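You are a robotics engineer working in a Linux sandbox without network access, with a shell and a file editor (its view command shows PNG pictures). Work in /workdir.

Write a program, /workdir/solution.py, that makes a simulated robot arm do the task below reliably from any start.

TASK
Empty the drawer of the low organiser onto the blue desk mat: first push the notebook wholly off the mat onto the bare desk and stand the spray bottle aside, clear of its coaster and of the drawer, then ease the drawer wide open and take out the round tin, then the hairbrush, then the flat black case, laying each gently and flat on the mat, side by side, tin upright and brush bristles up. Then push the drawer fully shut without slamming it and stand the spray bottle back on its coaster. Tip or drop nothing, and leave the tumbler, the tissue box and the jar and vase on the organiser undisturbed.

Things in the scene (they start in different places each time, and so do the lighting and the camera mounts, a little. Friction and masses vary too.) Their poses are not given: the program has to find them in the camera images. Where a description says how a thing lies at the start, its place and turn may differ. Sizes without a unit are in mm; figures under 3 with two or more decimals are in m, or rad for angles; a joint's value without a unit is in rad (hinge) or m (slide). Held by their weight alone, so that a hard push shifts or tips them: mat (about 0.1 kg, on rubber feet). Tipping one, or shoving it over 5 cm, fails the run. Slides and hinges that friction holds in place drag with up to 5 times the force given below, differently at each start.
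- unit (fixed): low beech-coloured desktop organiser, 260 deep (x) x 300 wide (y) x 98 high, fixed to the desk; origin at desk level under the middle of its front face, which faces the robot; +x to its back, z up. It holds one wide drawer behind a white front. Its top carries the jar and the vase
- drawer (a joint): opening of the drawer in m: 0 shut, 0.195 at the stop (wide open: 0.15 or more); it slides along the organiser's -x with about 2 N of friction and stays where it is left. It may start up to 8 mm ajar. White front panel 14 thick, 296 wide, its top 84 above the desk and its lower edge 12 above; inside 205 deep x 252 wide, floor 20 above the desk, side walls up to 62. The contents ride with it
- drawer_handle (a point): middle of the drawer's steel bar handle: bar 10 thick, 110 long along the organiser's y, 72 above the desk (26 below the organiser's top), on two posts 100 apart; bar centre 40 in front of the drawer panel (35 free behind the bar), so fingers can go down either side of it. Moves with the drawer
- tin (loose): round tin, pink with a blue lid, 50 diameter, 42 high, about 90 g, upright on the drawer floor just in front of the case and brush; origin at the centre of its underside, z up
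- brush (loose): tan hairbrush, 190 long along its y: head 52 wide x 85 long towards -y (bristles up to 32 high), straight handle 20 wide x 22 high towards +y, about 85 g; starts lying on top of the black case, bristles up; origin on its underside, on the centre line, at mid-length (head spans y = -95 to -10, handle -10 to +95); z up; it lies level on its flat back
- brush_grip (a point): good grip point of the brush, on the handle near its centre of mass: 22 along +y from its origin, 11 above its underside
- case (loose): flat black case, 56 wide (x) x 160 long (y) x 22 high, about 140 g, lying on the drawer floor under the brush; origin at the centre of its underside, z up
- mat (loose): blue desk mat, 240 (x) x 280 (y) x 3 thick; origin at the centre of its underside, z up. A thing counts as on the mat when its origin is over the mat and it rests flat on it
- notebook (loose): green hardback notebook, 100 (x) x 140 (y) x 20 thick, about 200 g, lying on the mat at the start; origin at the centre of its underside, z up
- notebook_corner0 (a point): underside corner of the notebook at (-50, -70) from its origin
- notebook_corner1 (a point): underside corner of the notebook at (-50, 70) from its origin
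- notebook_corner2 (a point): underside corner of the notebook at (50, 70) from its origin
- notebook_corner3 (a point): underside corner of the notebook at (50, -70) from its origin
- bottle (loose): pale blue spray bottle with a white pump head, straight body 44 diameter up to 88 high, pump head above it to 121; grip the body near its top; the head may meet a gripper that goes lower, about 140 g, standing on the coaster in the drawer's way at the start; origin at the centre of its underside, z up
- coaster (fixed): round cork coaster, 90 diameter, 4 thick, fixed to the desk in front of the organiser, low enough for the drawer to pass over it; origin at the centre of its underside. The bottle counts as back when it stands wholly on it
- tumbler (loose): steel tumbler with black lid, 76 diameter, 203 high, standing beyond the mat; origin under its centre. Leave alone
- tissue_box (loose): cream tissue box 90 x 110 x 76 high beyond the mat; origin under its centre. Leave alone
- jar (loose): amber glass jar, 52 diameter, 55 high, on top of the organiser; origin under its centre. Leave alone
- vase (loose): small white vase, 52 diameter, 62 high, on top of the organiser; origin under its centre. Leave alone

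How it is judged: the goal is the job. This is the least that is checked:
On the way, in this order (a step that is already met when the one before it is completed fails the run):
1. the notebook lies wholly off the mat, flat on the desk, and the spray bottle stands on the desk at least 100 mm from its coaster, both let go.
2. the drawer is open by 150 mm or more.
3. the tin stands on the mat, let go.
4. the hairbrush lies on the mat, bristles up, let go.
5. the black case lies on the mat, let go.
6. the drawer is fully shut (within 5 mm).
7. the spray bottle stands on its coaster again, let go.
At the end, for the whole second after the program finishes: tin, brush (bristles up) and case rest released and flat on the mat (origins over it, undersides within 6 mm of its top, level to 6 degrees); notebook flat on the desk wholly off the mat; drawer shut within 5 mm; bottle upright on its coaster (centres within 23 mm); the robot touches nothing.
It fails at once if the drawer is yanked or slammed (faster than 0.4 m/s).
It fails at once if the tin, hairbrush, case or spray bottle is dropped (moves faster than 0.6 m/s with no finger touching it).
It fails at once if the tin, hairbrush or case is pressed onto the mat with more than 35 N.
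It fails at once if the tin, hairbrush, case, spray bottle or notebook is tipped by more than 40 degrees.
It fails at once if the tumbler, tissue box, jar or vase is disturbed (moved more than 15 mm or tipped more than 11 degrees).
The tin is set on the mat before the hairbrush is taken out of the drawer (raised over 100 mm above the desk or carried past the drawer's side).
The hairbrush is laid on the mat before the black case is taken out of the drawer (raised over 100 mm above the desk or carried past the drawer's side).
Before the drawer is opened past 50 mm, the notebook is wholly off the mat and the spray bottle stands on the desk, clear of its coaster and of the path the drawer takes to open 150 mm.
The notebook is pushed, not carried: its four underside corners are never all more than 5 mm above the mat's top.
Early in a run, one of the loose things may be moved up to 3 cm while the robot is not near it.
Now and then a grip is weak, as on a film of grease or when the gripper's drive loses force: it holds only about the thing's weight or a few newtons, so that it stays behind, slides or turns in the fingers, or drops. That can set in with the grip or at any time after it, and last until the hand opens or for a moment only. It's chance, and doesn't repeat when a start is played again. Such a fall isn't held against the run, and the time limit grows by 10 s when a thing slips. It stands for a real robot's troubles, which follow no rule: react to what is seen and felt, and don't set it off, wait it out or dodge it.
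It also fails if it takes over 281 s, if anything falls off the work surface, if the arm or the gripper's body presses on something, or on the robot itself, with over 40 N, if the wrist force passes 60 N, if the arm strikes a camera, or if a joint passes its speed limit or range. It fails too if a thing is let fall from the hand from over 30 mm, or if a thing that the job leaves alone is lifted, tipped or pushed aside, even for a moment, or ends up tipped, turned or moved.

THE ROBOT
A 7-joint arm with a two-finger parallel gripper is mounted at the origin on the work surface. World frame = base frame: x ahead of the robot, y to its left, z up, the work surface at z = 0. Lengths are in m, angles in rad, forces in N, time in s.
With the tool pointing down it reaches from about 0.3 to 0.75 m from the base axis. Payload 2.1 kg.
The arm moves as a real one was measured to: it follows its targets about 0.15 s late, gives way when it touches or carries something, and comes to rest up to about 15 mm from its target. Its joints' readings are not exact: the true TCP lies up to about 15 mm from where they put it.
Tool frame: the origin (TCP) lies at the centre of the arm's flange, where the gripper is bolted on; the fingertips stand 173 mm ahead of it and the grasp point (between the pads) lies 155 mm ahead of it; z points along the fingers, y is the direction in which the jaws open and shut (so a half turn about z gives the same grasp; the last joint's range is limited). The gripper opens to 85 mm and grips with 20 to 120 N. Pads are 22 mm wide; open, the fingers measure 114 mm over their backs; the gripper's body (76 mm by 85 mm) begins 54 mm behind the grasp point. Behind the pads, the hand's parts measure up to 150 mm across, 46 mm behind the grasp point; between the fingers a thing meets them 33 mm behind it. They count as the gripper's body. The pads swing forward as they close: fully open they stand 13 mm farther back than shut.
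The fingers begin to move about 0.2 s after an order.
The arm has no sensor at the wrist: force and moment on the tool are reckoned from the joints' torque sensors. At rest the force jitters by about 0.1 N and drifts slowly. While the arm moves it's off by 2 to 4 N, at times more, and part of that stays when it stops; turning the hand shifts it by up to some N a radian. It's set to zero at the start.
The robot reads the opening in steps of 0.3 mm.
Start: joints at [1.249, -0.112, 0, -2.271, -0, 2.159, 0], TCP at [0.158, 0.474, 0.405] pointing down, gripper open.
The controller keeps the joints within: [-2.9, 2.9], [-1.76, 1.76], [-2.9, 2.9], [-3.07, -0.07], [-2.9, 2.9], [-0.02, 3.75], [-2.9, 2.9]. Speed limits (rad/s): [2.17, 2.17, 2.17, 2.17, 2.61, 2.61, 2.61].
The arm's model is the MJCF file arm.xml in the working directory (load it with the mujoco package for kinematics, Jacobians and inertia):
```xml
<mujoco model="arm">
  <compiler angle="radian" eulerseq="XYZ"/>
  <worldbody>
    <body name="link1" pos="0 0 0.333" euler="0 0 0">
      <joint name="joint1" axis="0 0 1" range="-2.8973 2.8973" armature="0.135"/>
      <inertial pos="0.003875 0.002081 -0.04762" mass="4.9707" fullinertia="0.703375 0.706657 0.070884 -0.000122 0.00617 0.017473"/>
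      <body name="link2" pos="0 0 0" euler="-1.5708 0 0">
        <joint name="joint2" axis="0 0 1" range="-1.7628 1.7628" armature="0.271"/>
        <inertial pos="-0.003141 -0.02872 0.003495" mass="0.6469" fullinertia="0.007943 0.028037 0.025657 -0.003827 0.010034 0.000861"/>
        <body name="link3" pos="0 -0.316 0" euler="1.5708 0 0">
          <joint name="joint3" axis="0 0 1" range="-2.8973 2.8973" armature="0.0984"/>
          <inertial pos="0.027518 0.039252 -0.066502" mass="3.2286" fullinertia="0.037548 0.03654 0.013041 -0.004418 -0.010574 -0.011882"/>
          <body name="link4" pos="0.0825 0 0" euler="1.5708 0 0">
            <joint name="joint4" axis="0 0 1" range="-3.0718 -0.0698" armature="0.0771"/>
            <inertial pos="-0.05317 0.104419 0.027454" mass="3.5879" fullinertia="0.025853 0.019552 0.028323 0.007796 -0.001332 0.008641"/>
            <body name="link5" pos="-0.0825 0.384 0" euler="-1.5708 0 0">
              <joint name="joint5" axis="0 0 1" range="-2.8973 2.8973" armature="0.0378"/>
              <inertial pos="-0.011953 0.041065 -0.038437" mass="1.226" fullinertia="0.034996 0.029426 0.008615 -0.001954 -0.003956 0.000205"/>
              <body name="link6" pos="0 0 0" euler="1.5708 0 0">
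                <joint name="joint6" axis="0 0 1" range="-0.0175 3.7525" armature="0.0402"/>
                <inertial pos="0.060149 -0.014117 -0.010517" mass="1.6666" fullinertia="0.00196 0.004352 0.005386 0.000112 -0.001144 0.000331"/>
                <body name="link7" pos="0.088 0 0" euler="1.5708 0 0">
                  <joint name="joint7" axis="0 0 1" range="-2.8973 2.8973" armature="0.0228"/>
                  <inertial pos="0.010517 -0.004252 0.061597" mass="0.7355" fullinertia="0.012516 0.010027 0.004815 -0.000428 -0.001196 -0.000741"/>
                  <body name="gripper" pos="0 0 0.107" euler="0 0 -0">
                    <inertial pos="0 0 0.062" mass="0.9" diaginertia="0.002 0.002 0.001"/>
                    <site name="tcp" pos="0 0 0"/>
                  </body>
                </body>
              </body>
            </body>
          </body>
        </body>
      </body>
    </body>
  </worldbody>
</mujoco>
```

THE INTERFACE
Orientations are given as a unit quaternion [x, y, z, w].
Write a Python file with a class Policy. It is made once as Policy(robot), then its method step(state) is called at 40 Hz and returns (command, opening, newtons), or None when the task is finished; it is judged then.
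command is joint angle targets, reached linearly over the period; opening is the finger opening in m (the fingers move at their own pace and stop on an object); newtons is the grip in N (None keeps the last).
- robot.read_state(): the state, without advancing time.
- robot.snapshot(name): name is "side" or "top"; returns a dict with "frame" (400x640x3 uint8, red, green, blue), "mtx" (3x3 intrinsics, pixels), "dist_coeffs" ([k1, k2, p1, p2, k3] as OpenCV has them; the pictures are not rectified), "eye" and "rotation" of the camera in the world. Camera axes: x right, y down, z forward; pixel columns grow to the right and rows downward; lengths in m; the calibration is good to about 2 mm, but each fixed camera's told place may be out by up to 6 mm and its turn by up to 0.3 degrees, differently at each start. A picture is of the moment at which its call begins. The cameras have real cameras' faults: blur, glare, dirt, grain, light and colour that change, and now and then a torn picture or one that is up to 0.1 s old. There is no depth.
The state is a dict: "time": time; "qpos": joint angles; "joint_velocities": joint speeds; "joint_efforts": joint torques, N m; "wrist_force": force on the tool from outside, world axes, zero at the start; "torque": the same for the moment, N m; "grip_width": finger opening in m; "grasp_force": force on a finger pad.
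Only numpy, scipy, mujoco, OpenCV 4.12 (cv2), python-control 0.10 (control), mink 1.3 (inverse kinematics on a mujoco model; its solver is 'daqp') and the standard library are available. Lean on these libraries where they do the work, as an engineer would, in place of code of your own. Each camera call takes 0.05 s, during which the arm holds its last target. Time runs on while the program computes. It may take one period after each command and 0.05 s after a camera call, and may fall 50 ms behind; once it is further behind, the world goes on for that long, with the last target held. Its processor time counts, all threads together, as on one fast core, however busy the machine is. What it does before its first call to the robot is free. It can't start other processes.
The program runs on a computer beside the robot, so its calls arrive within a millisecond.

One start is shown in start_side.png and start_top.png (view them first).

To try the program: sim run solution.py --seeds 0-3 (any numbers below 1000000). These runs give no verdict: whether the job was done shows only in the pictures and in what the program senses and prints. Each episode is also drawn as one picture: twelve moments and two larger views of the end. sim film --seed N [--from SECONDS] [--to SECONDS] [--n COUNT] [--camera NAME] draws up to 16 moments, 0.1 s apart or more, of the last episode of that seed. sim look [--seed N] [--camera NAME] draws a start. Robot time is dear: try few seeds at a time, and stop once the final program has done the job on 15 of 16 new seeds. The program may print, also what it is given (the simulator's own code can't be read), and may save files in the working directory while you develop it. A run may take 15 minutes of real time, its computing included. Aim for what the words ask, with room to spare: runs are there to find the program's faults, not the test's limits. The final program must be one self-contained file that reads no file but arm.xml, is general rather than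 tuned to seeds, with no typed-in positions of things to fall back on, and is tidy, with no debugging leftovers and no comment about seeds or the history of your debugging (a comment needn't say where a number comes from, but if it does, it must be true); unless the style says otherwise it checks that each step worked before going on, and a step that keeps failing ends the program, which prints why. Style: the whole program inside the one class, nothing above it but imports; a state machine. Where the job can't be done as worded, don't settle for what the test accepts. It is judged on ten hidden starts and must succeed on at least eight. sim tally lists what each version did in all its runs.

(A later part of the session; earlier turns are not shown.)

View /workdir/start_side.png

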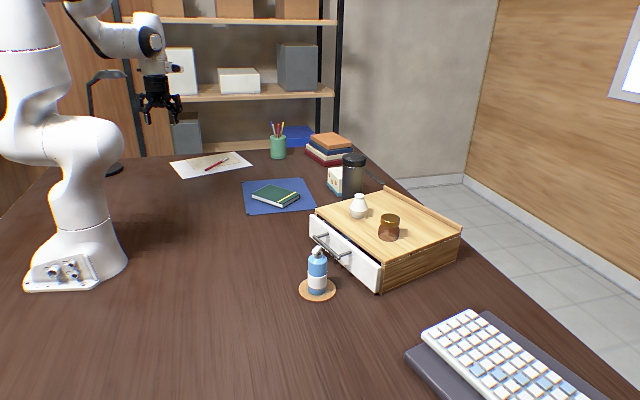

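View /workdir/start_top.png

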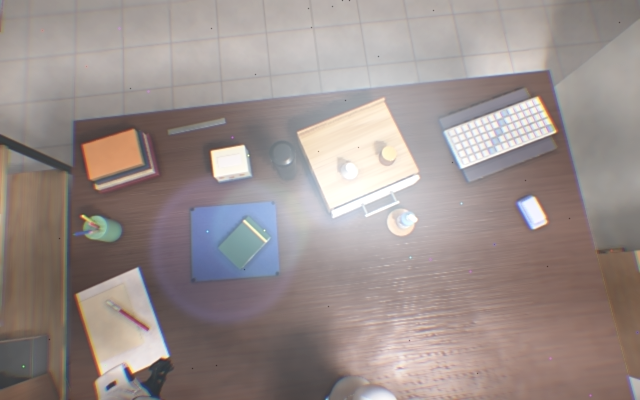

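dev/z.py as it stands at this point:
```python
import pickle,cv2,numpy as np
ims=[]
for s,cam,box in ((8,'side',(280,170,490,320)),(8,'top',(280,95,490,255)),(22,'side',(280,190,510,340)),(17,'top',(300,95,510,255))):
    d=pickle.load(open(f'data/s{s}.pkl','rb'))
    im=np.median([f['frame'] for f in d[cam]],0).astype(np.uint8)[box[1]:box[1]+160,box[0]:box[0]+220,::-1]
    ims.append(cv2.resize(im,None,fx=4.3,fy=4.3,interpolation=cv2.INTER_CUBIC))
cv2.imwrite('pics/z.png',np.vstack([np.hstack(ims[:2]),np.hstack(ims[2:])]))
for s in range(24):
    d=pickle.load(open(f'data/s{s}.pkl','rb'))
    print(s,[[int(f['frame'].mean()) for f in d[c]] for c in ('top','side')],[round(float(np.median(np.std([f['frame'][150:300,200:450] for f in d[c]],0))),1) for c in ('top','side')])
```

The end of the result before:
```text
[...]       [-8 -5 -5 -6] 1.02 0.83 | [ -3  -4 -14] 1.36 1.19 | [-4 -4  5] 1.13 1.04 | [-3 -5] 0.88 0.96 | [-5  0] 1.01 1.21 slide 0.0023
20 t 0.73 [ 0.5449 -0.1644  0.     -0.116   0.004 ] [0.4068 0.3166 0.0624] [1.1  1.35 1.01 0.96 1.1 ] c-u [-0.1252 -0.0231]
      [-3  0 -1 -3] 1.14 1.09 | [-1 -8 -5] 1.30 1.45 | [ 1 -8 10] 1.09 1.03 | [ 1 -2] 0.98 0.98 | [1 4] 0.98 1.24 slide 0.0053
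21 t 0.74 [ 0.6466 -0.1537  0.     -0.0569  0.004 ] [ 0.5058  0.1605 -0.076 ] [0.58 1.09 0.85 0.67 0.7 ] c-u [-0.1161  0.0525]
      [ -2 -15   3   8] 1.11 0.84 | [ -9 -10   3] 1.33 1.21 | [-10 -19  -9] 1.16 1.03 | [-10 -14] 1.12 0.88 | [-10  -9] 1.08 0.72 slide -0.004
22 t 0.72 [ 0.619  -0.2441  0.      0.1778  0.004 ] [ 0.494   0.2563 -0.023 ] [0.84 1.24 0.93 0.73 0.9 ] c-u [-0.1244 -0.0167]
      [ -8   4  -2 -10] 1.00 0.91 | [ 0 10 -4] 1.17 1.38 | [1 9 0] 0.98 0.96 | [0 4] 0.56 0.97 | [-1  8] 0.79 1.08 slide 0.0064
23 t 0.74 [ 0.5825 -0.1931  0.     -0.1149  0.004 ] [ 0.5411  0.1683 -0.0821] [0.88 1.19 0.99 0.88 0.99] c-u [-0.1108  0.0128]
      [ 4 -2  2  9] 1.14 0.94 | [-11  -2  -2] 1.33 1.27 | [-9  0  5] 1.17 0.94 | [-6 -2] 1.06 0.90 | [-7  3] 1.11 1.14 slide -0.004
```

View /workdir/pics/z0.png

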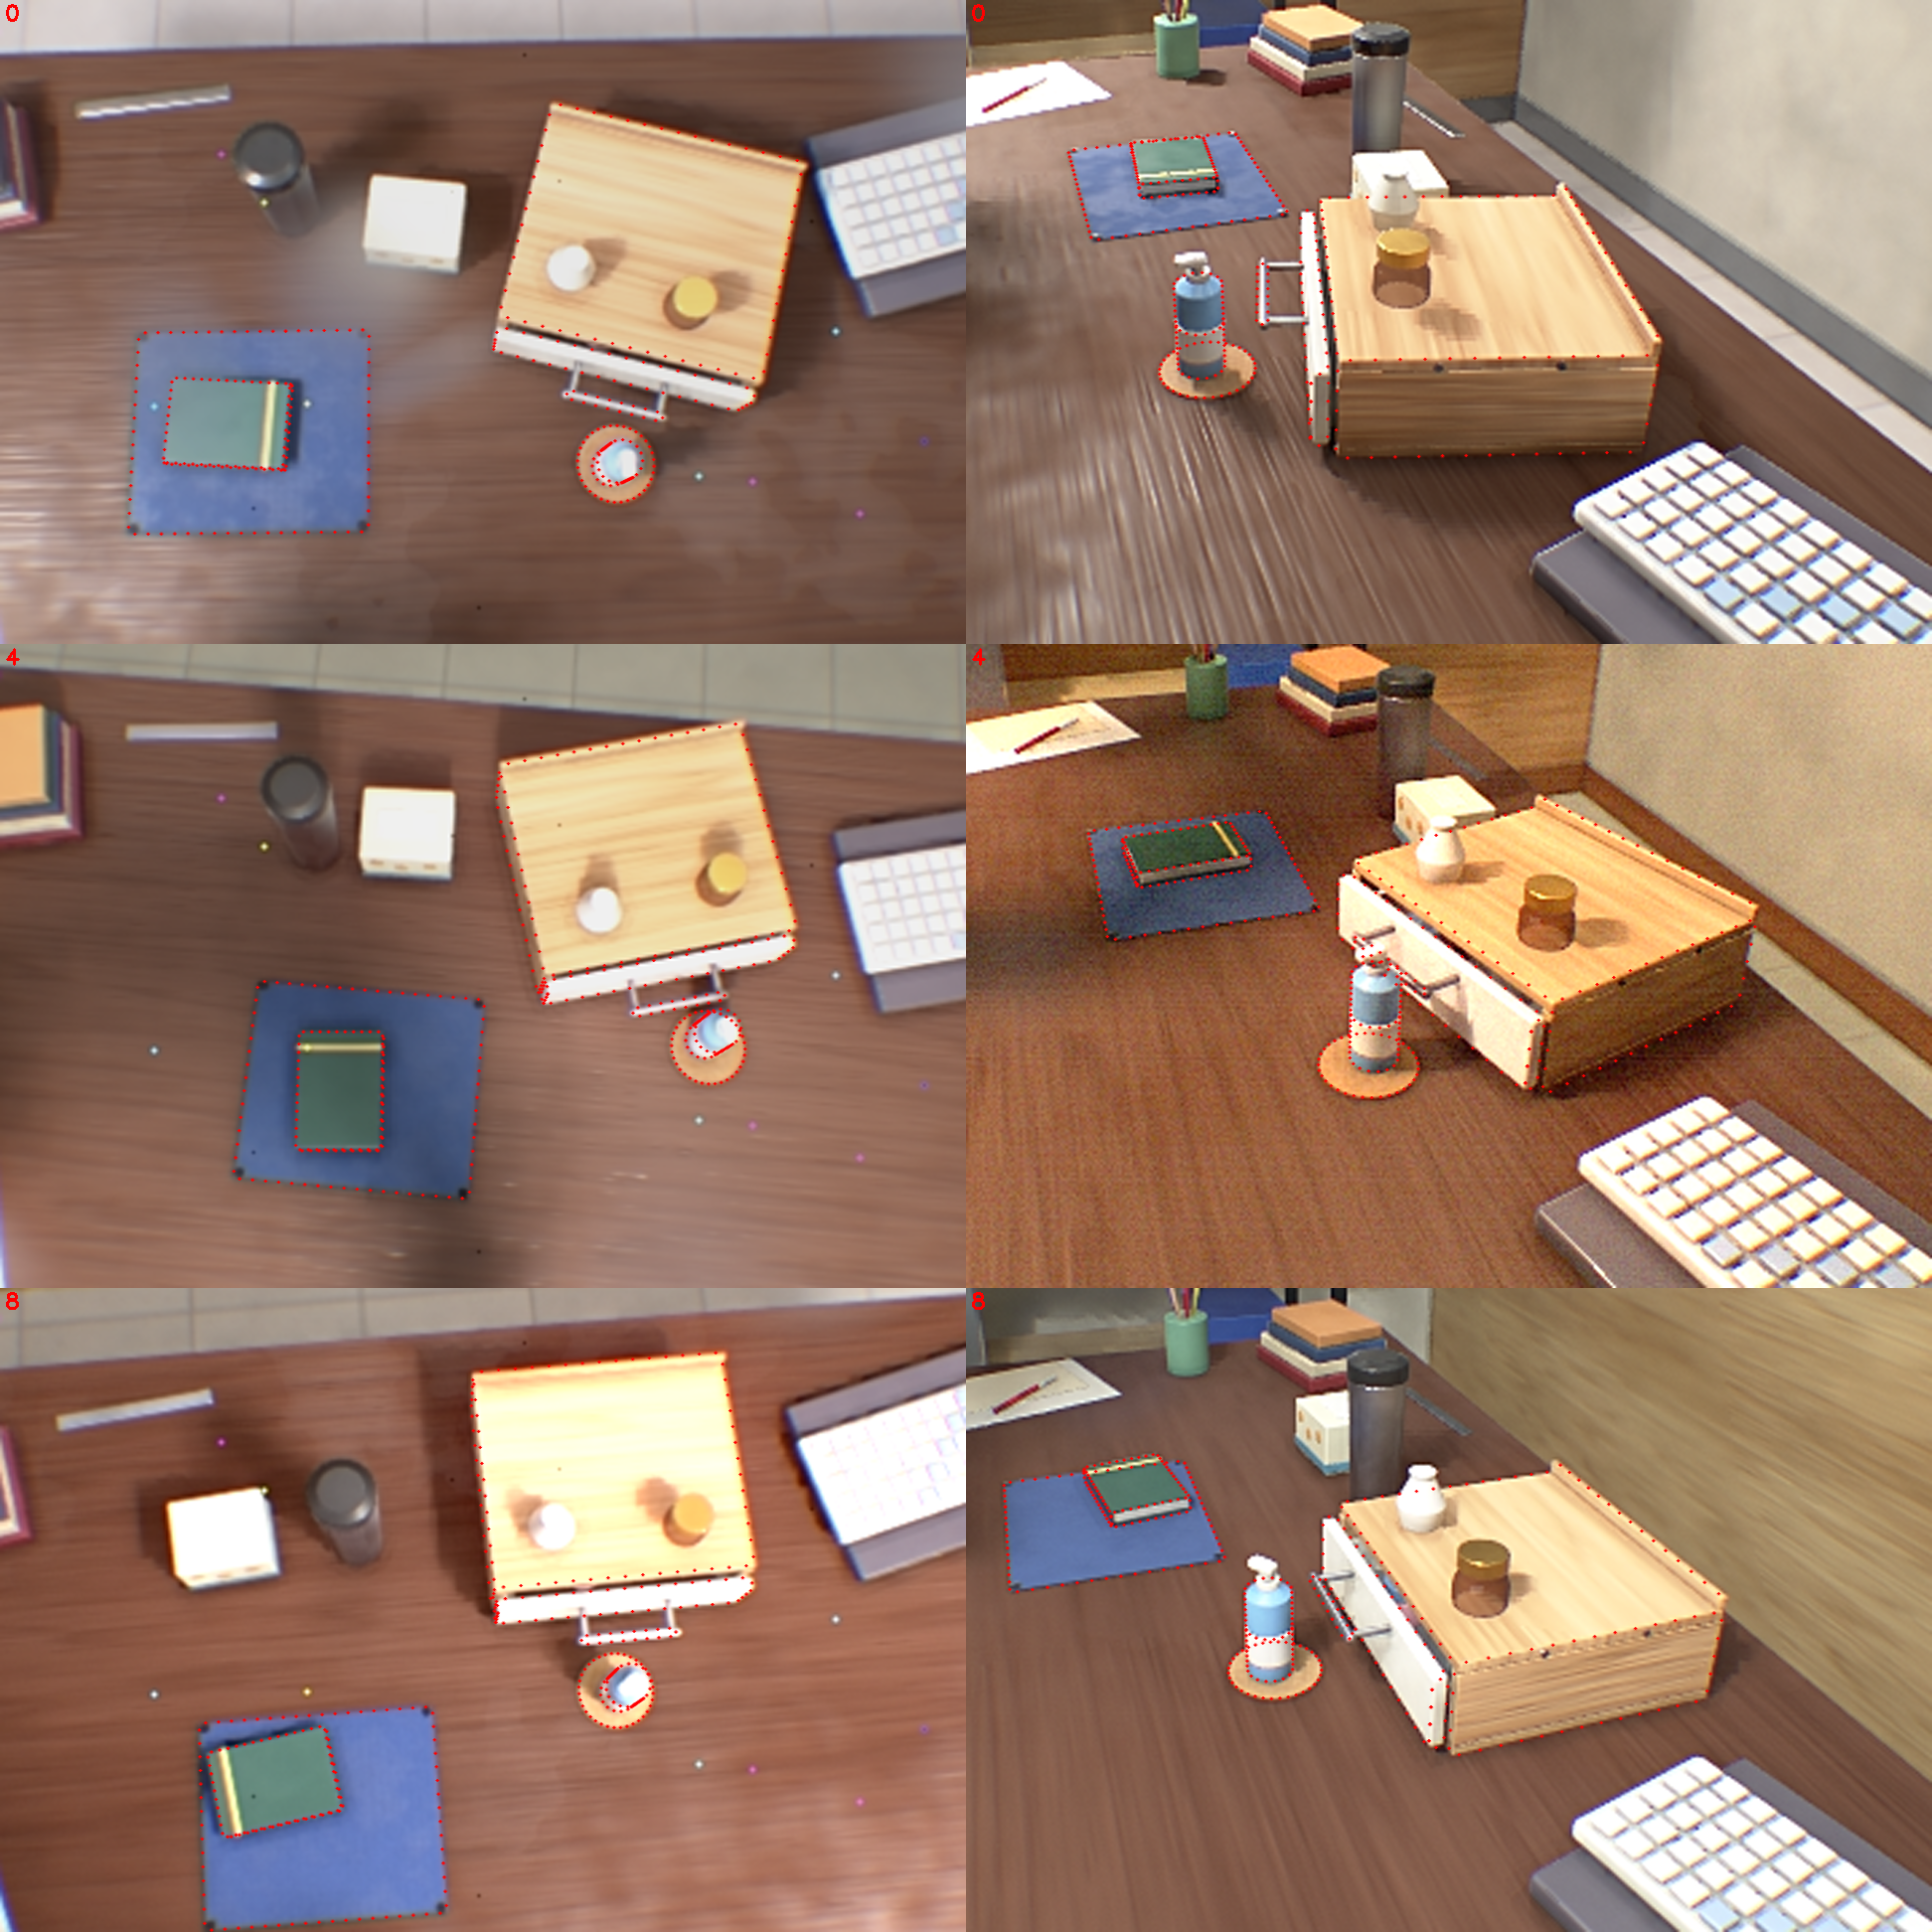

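```bash
cd /workdir; cat > dev/arm1.py <<'E'
import numpy as np, pickle, mujoco, mink
from scipy.spatial.transform import Rotation
class Policy:
    def __init__(s, robot):
        s.r=robot; s.m=mujoco.MjModel.from_xml_path('arm.xml'); s.d=mujoco.MjData(s.m)
        s.cfg=mink.Configuration(s.m); s.task=mink.FrameTask('tcp','site',1.,.5,lm_damping=1e-3); s.post=mink.PostureTask(s.m,[0,0,.05,0,.02,0,0])
        s.post.set_target(np.zeros(7)); s.log=[]; s.pics=[]; s.g=None; s.open=.085; s.tag=''
    def fk(s,q):
        s.d.qpos[:]=q; mujoco.mj_kinematics(s.m,s.d); R=s.d.site_xmat[0].reshape(3,3)
        return np.r_[s.d.site_xpos[0]+R[:,2]*.173,np.arctan2(R[1,0],R[0,0])]
    def ik(s,p):
        R=mink.SO3.from_z_radians(p[3])@mink.SO3.from_x_radians(np.pi)
        s.task.set_target(mink.SE3.from_rotation_and_translation(R,p[:3]+[0,0,.173]))
        for _ in range(2): s.cfg.integrate_inplace(mink.solve_ik(s.cfg,[s.task,s.post],1.,'daqp',1e-6),1.)
        return s.cfg.q
    def move(s,p,T):
        a=s.ref.copy(); n=int(T*40)
        for i in range(1,n+1):
            t=i/n; s.ref=a+(np.array(p)-a)*t**3*(10-15*t+6*t*t); yield
    def wait(s,T):
        for i in range(int(T*40)): yield
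    def pic(s):
        s.pics.append((s.st['qpos'].copy(),s.st['grip_width'],{c:[s.r.snapshot(c) for i in range(3)] for c in('top','side')}))
    def run(s):
        s.pic()
        for p in ((.3,.3,.15,0),(.35,-.05,.15,0),(.35,-.35,.1,1.57),(.45,-.4,.06,1.57),(.3,-.1,.05,1.57)):
            yield from s.move(p,2.); yield from s.wait(1.5); s.pic()
        s.open=0; yield from s.wait(1.2); s.pic()
        for d in ((.003,0,0,0),(.003,0,0,0),(0,.003,0,0),(0,.003,0,0),(-.01,0,0,0),(0,-.01,0,0)):
            yield from s.move(s.ref+d,.3); yield from s.wait(.7)
        f0=s.st['wrist_force'][2]
        while s.st['wrist_force'][2]-f0<15 and s.ref[2]>-.04:
            s.ref[2]-=.02/40; yield
        yield from s.wait(1); s.pic()
        yield from s.move(s.ref+(0,0,.06,0),1.5); yield from s.wait(1)
        for d in ((0,-.06,0,0),(0,.06,0,0),(.04,0,0,0),(-.04,0,0,0)):
            for i in range(120): s.ref=s.ref+np.array(d)/120; yield
            yield from s.wait(.7)
    def step(s, st):
        s.st=st
        if s.g is None: s.cfg.update(st['qpos']); s.ref=s.fk(st['qpos']); s.g=s.run()
        try: next(s.g)
        except StopIteration:
            pickle.dump((s.log,s.pics),open('data/arm_%d.pkl'%(s.pics[0][2]['top'][0]['eye'][0]*1e4),'wb')); return None
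        q=s.ik(s.ref); s.log.append(dict(st,ref=s.ref.copy(),cmd=q.copy(),p=s.fk(st['qpos'])))
        return q,s.open,40
E
time sim run dev/arm1.py --seeds 0-1; ls data | grep arm
cat > dev/pl.py <<'E'
import pickle,numpy as np,glob,matplotlib; matplotlib.use('Agg'); import matplotlib.pyplot as P
fs=sorted(glob.glob('data/arm_*'))
f,ax=P.subplots(5,2,figsize=(20,16))
for j,fn in enumerate(fs):
    L,_=pickle.load(open(fn,'rb')); g=lambda k:np.array([l[k] for l in L]); t=g('time')
    ax[0,j].plot(t,g('ref')[:,:3]); ax[0,j].plot(t,g('p')[:,:3],':')
    ax[1,j].plot(t,(g('p')-g('ref'))[:,:3]*1e3); ax[1,j].set_ylim(-20,20)
    ax[2,j].plot(t,(g('qpos')-g('cmd'))*1e3); ax[2,j].set_ylim(-25,25); ax[2,j].legend(list('1234567'))
    ax[3,j].plot(t,g('wrist_force')); ax[4,j].plot(t,g('torque')); ax[4,j].plot(t,g('grip_width')*10,'k')
    for a in ax[:,j]: a.grid()
P.tight_layout(); P.savefig('pics/z.png',dpi=95)
E
python3 dev/pl.py
```

View /workdir/pics/z.png

```text
seed 0: ran (49.34 s, 0.09 s of it while the program computed)
  peaks (forces smoothed over 0.04 s; joint_speed as a share of its limit): {'wrist_N': 17.63, 'joint_speed': 0.79}
seed 1: ran (49.3 s, 0.05 s of it while the program computed)
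  peaks (forces smoothed over 0.04 s; joint_speed as a share of its limit): {'wrist_N': 17.68, 'joint_speed': 0.79}
seed 0 drawn, picture: /workdir/pics/film_26_0.png
seed 1 drawn, picture: /workdir/pics/film_26_1.png
2 run
arm_3347.pkl
arm_3522.pkl

real	0m51.838s
user	0m0.026s
sys	0m0.010s
```

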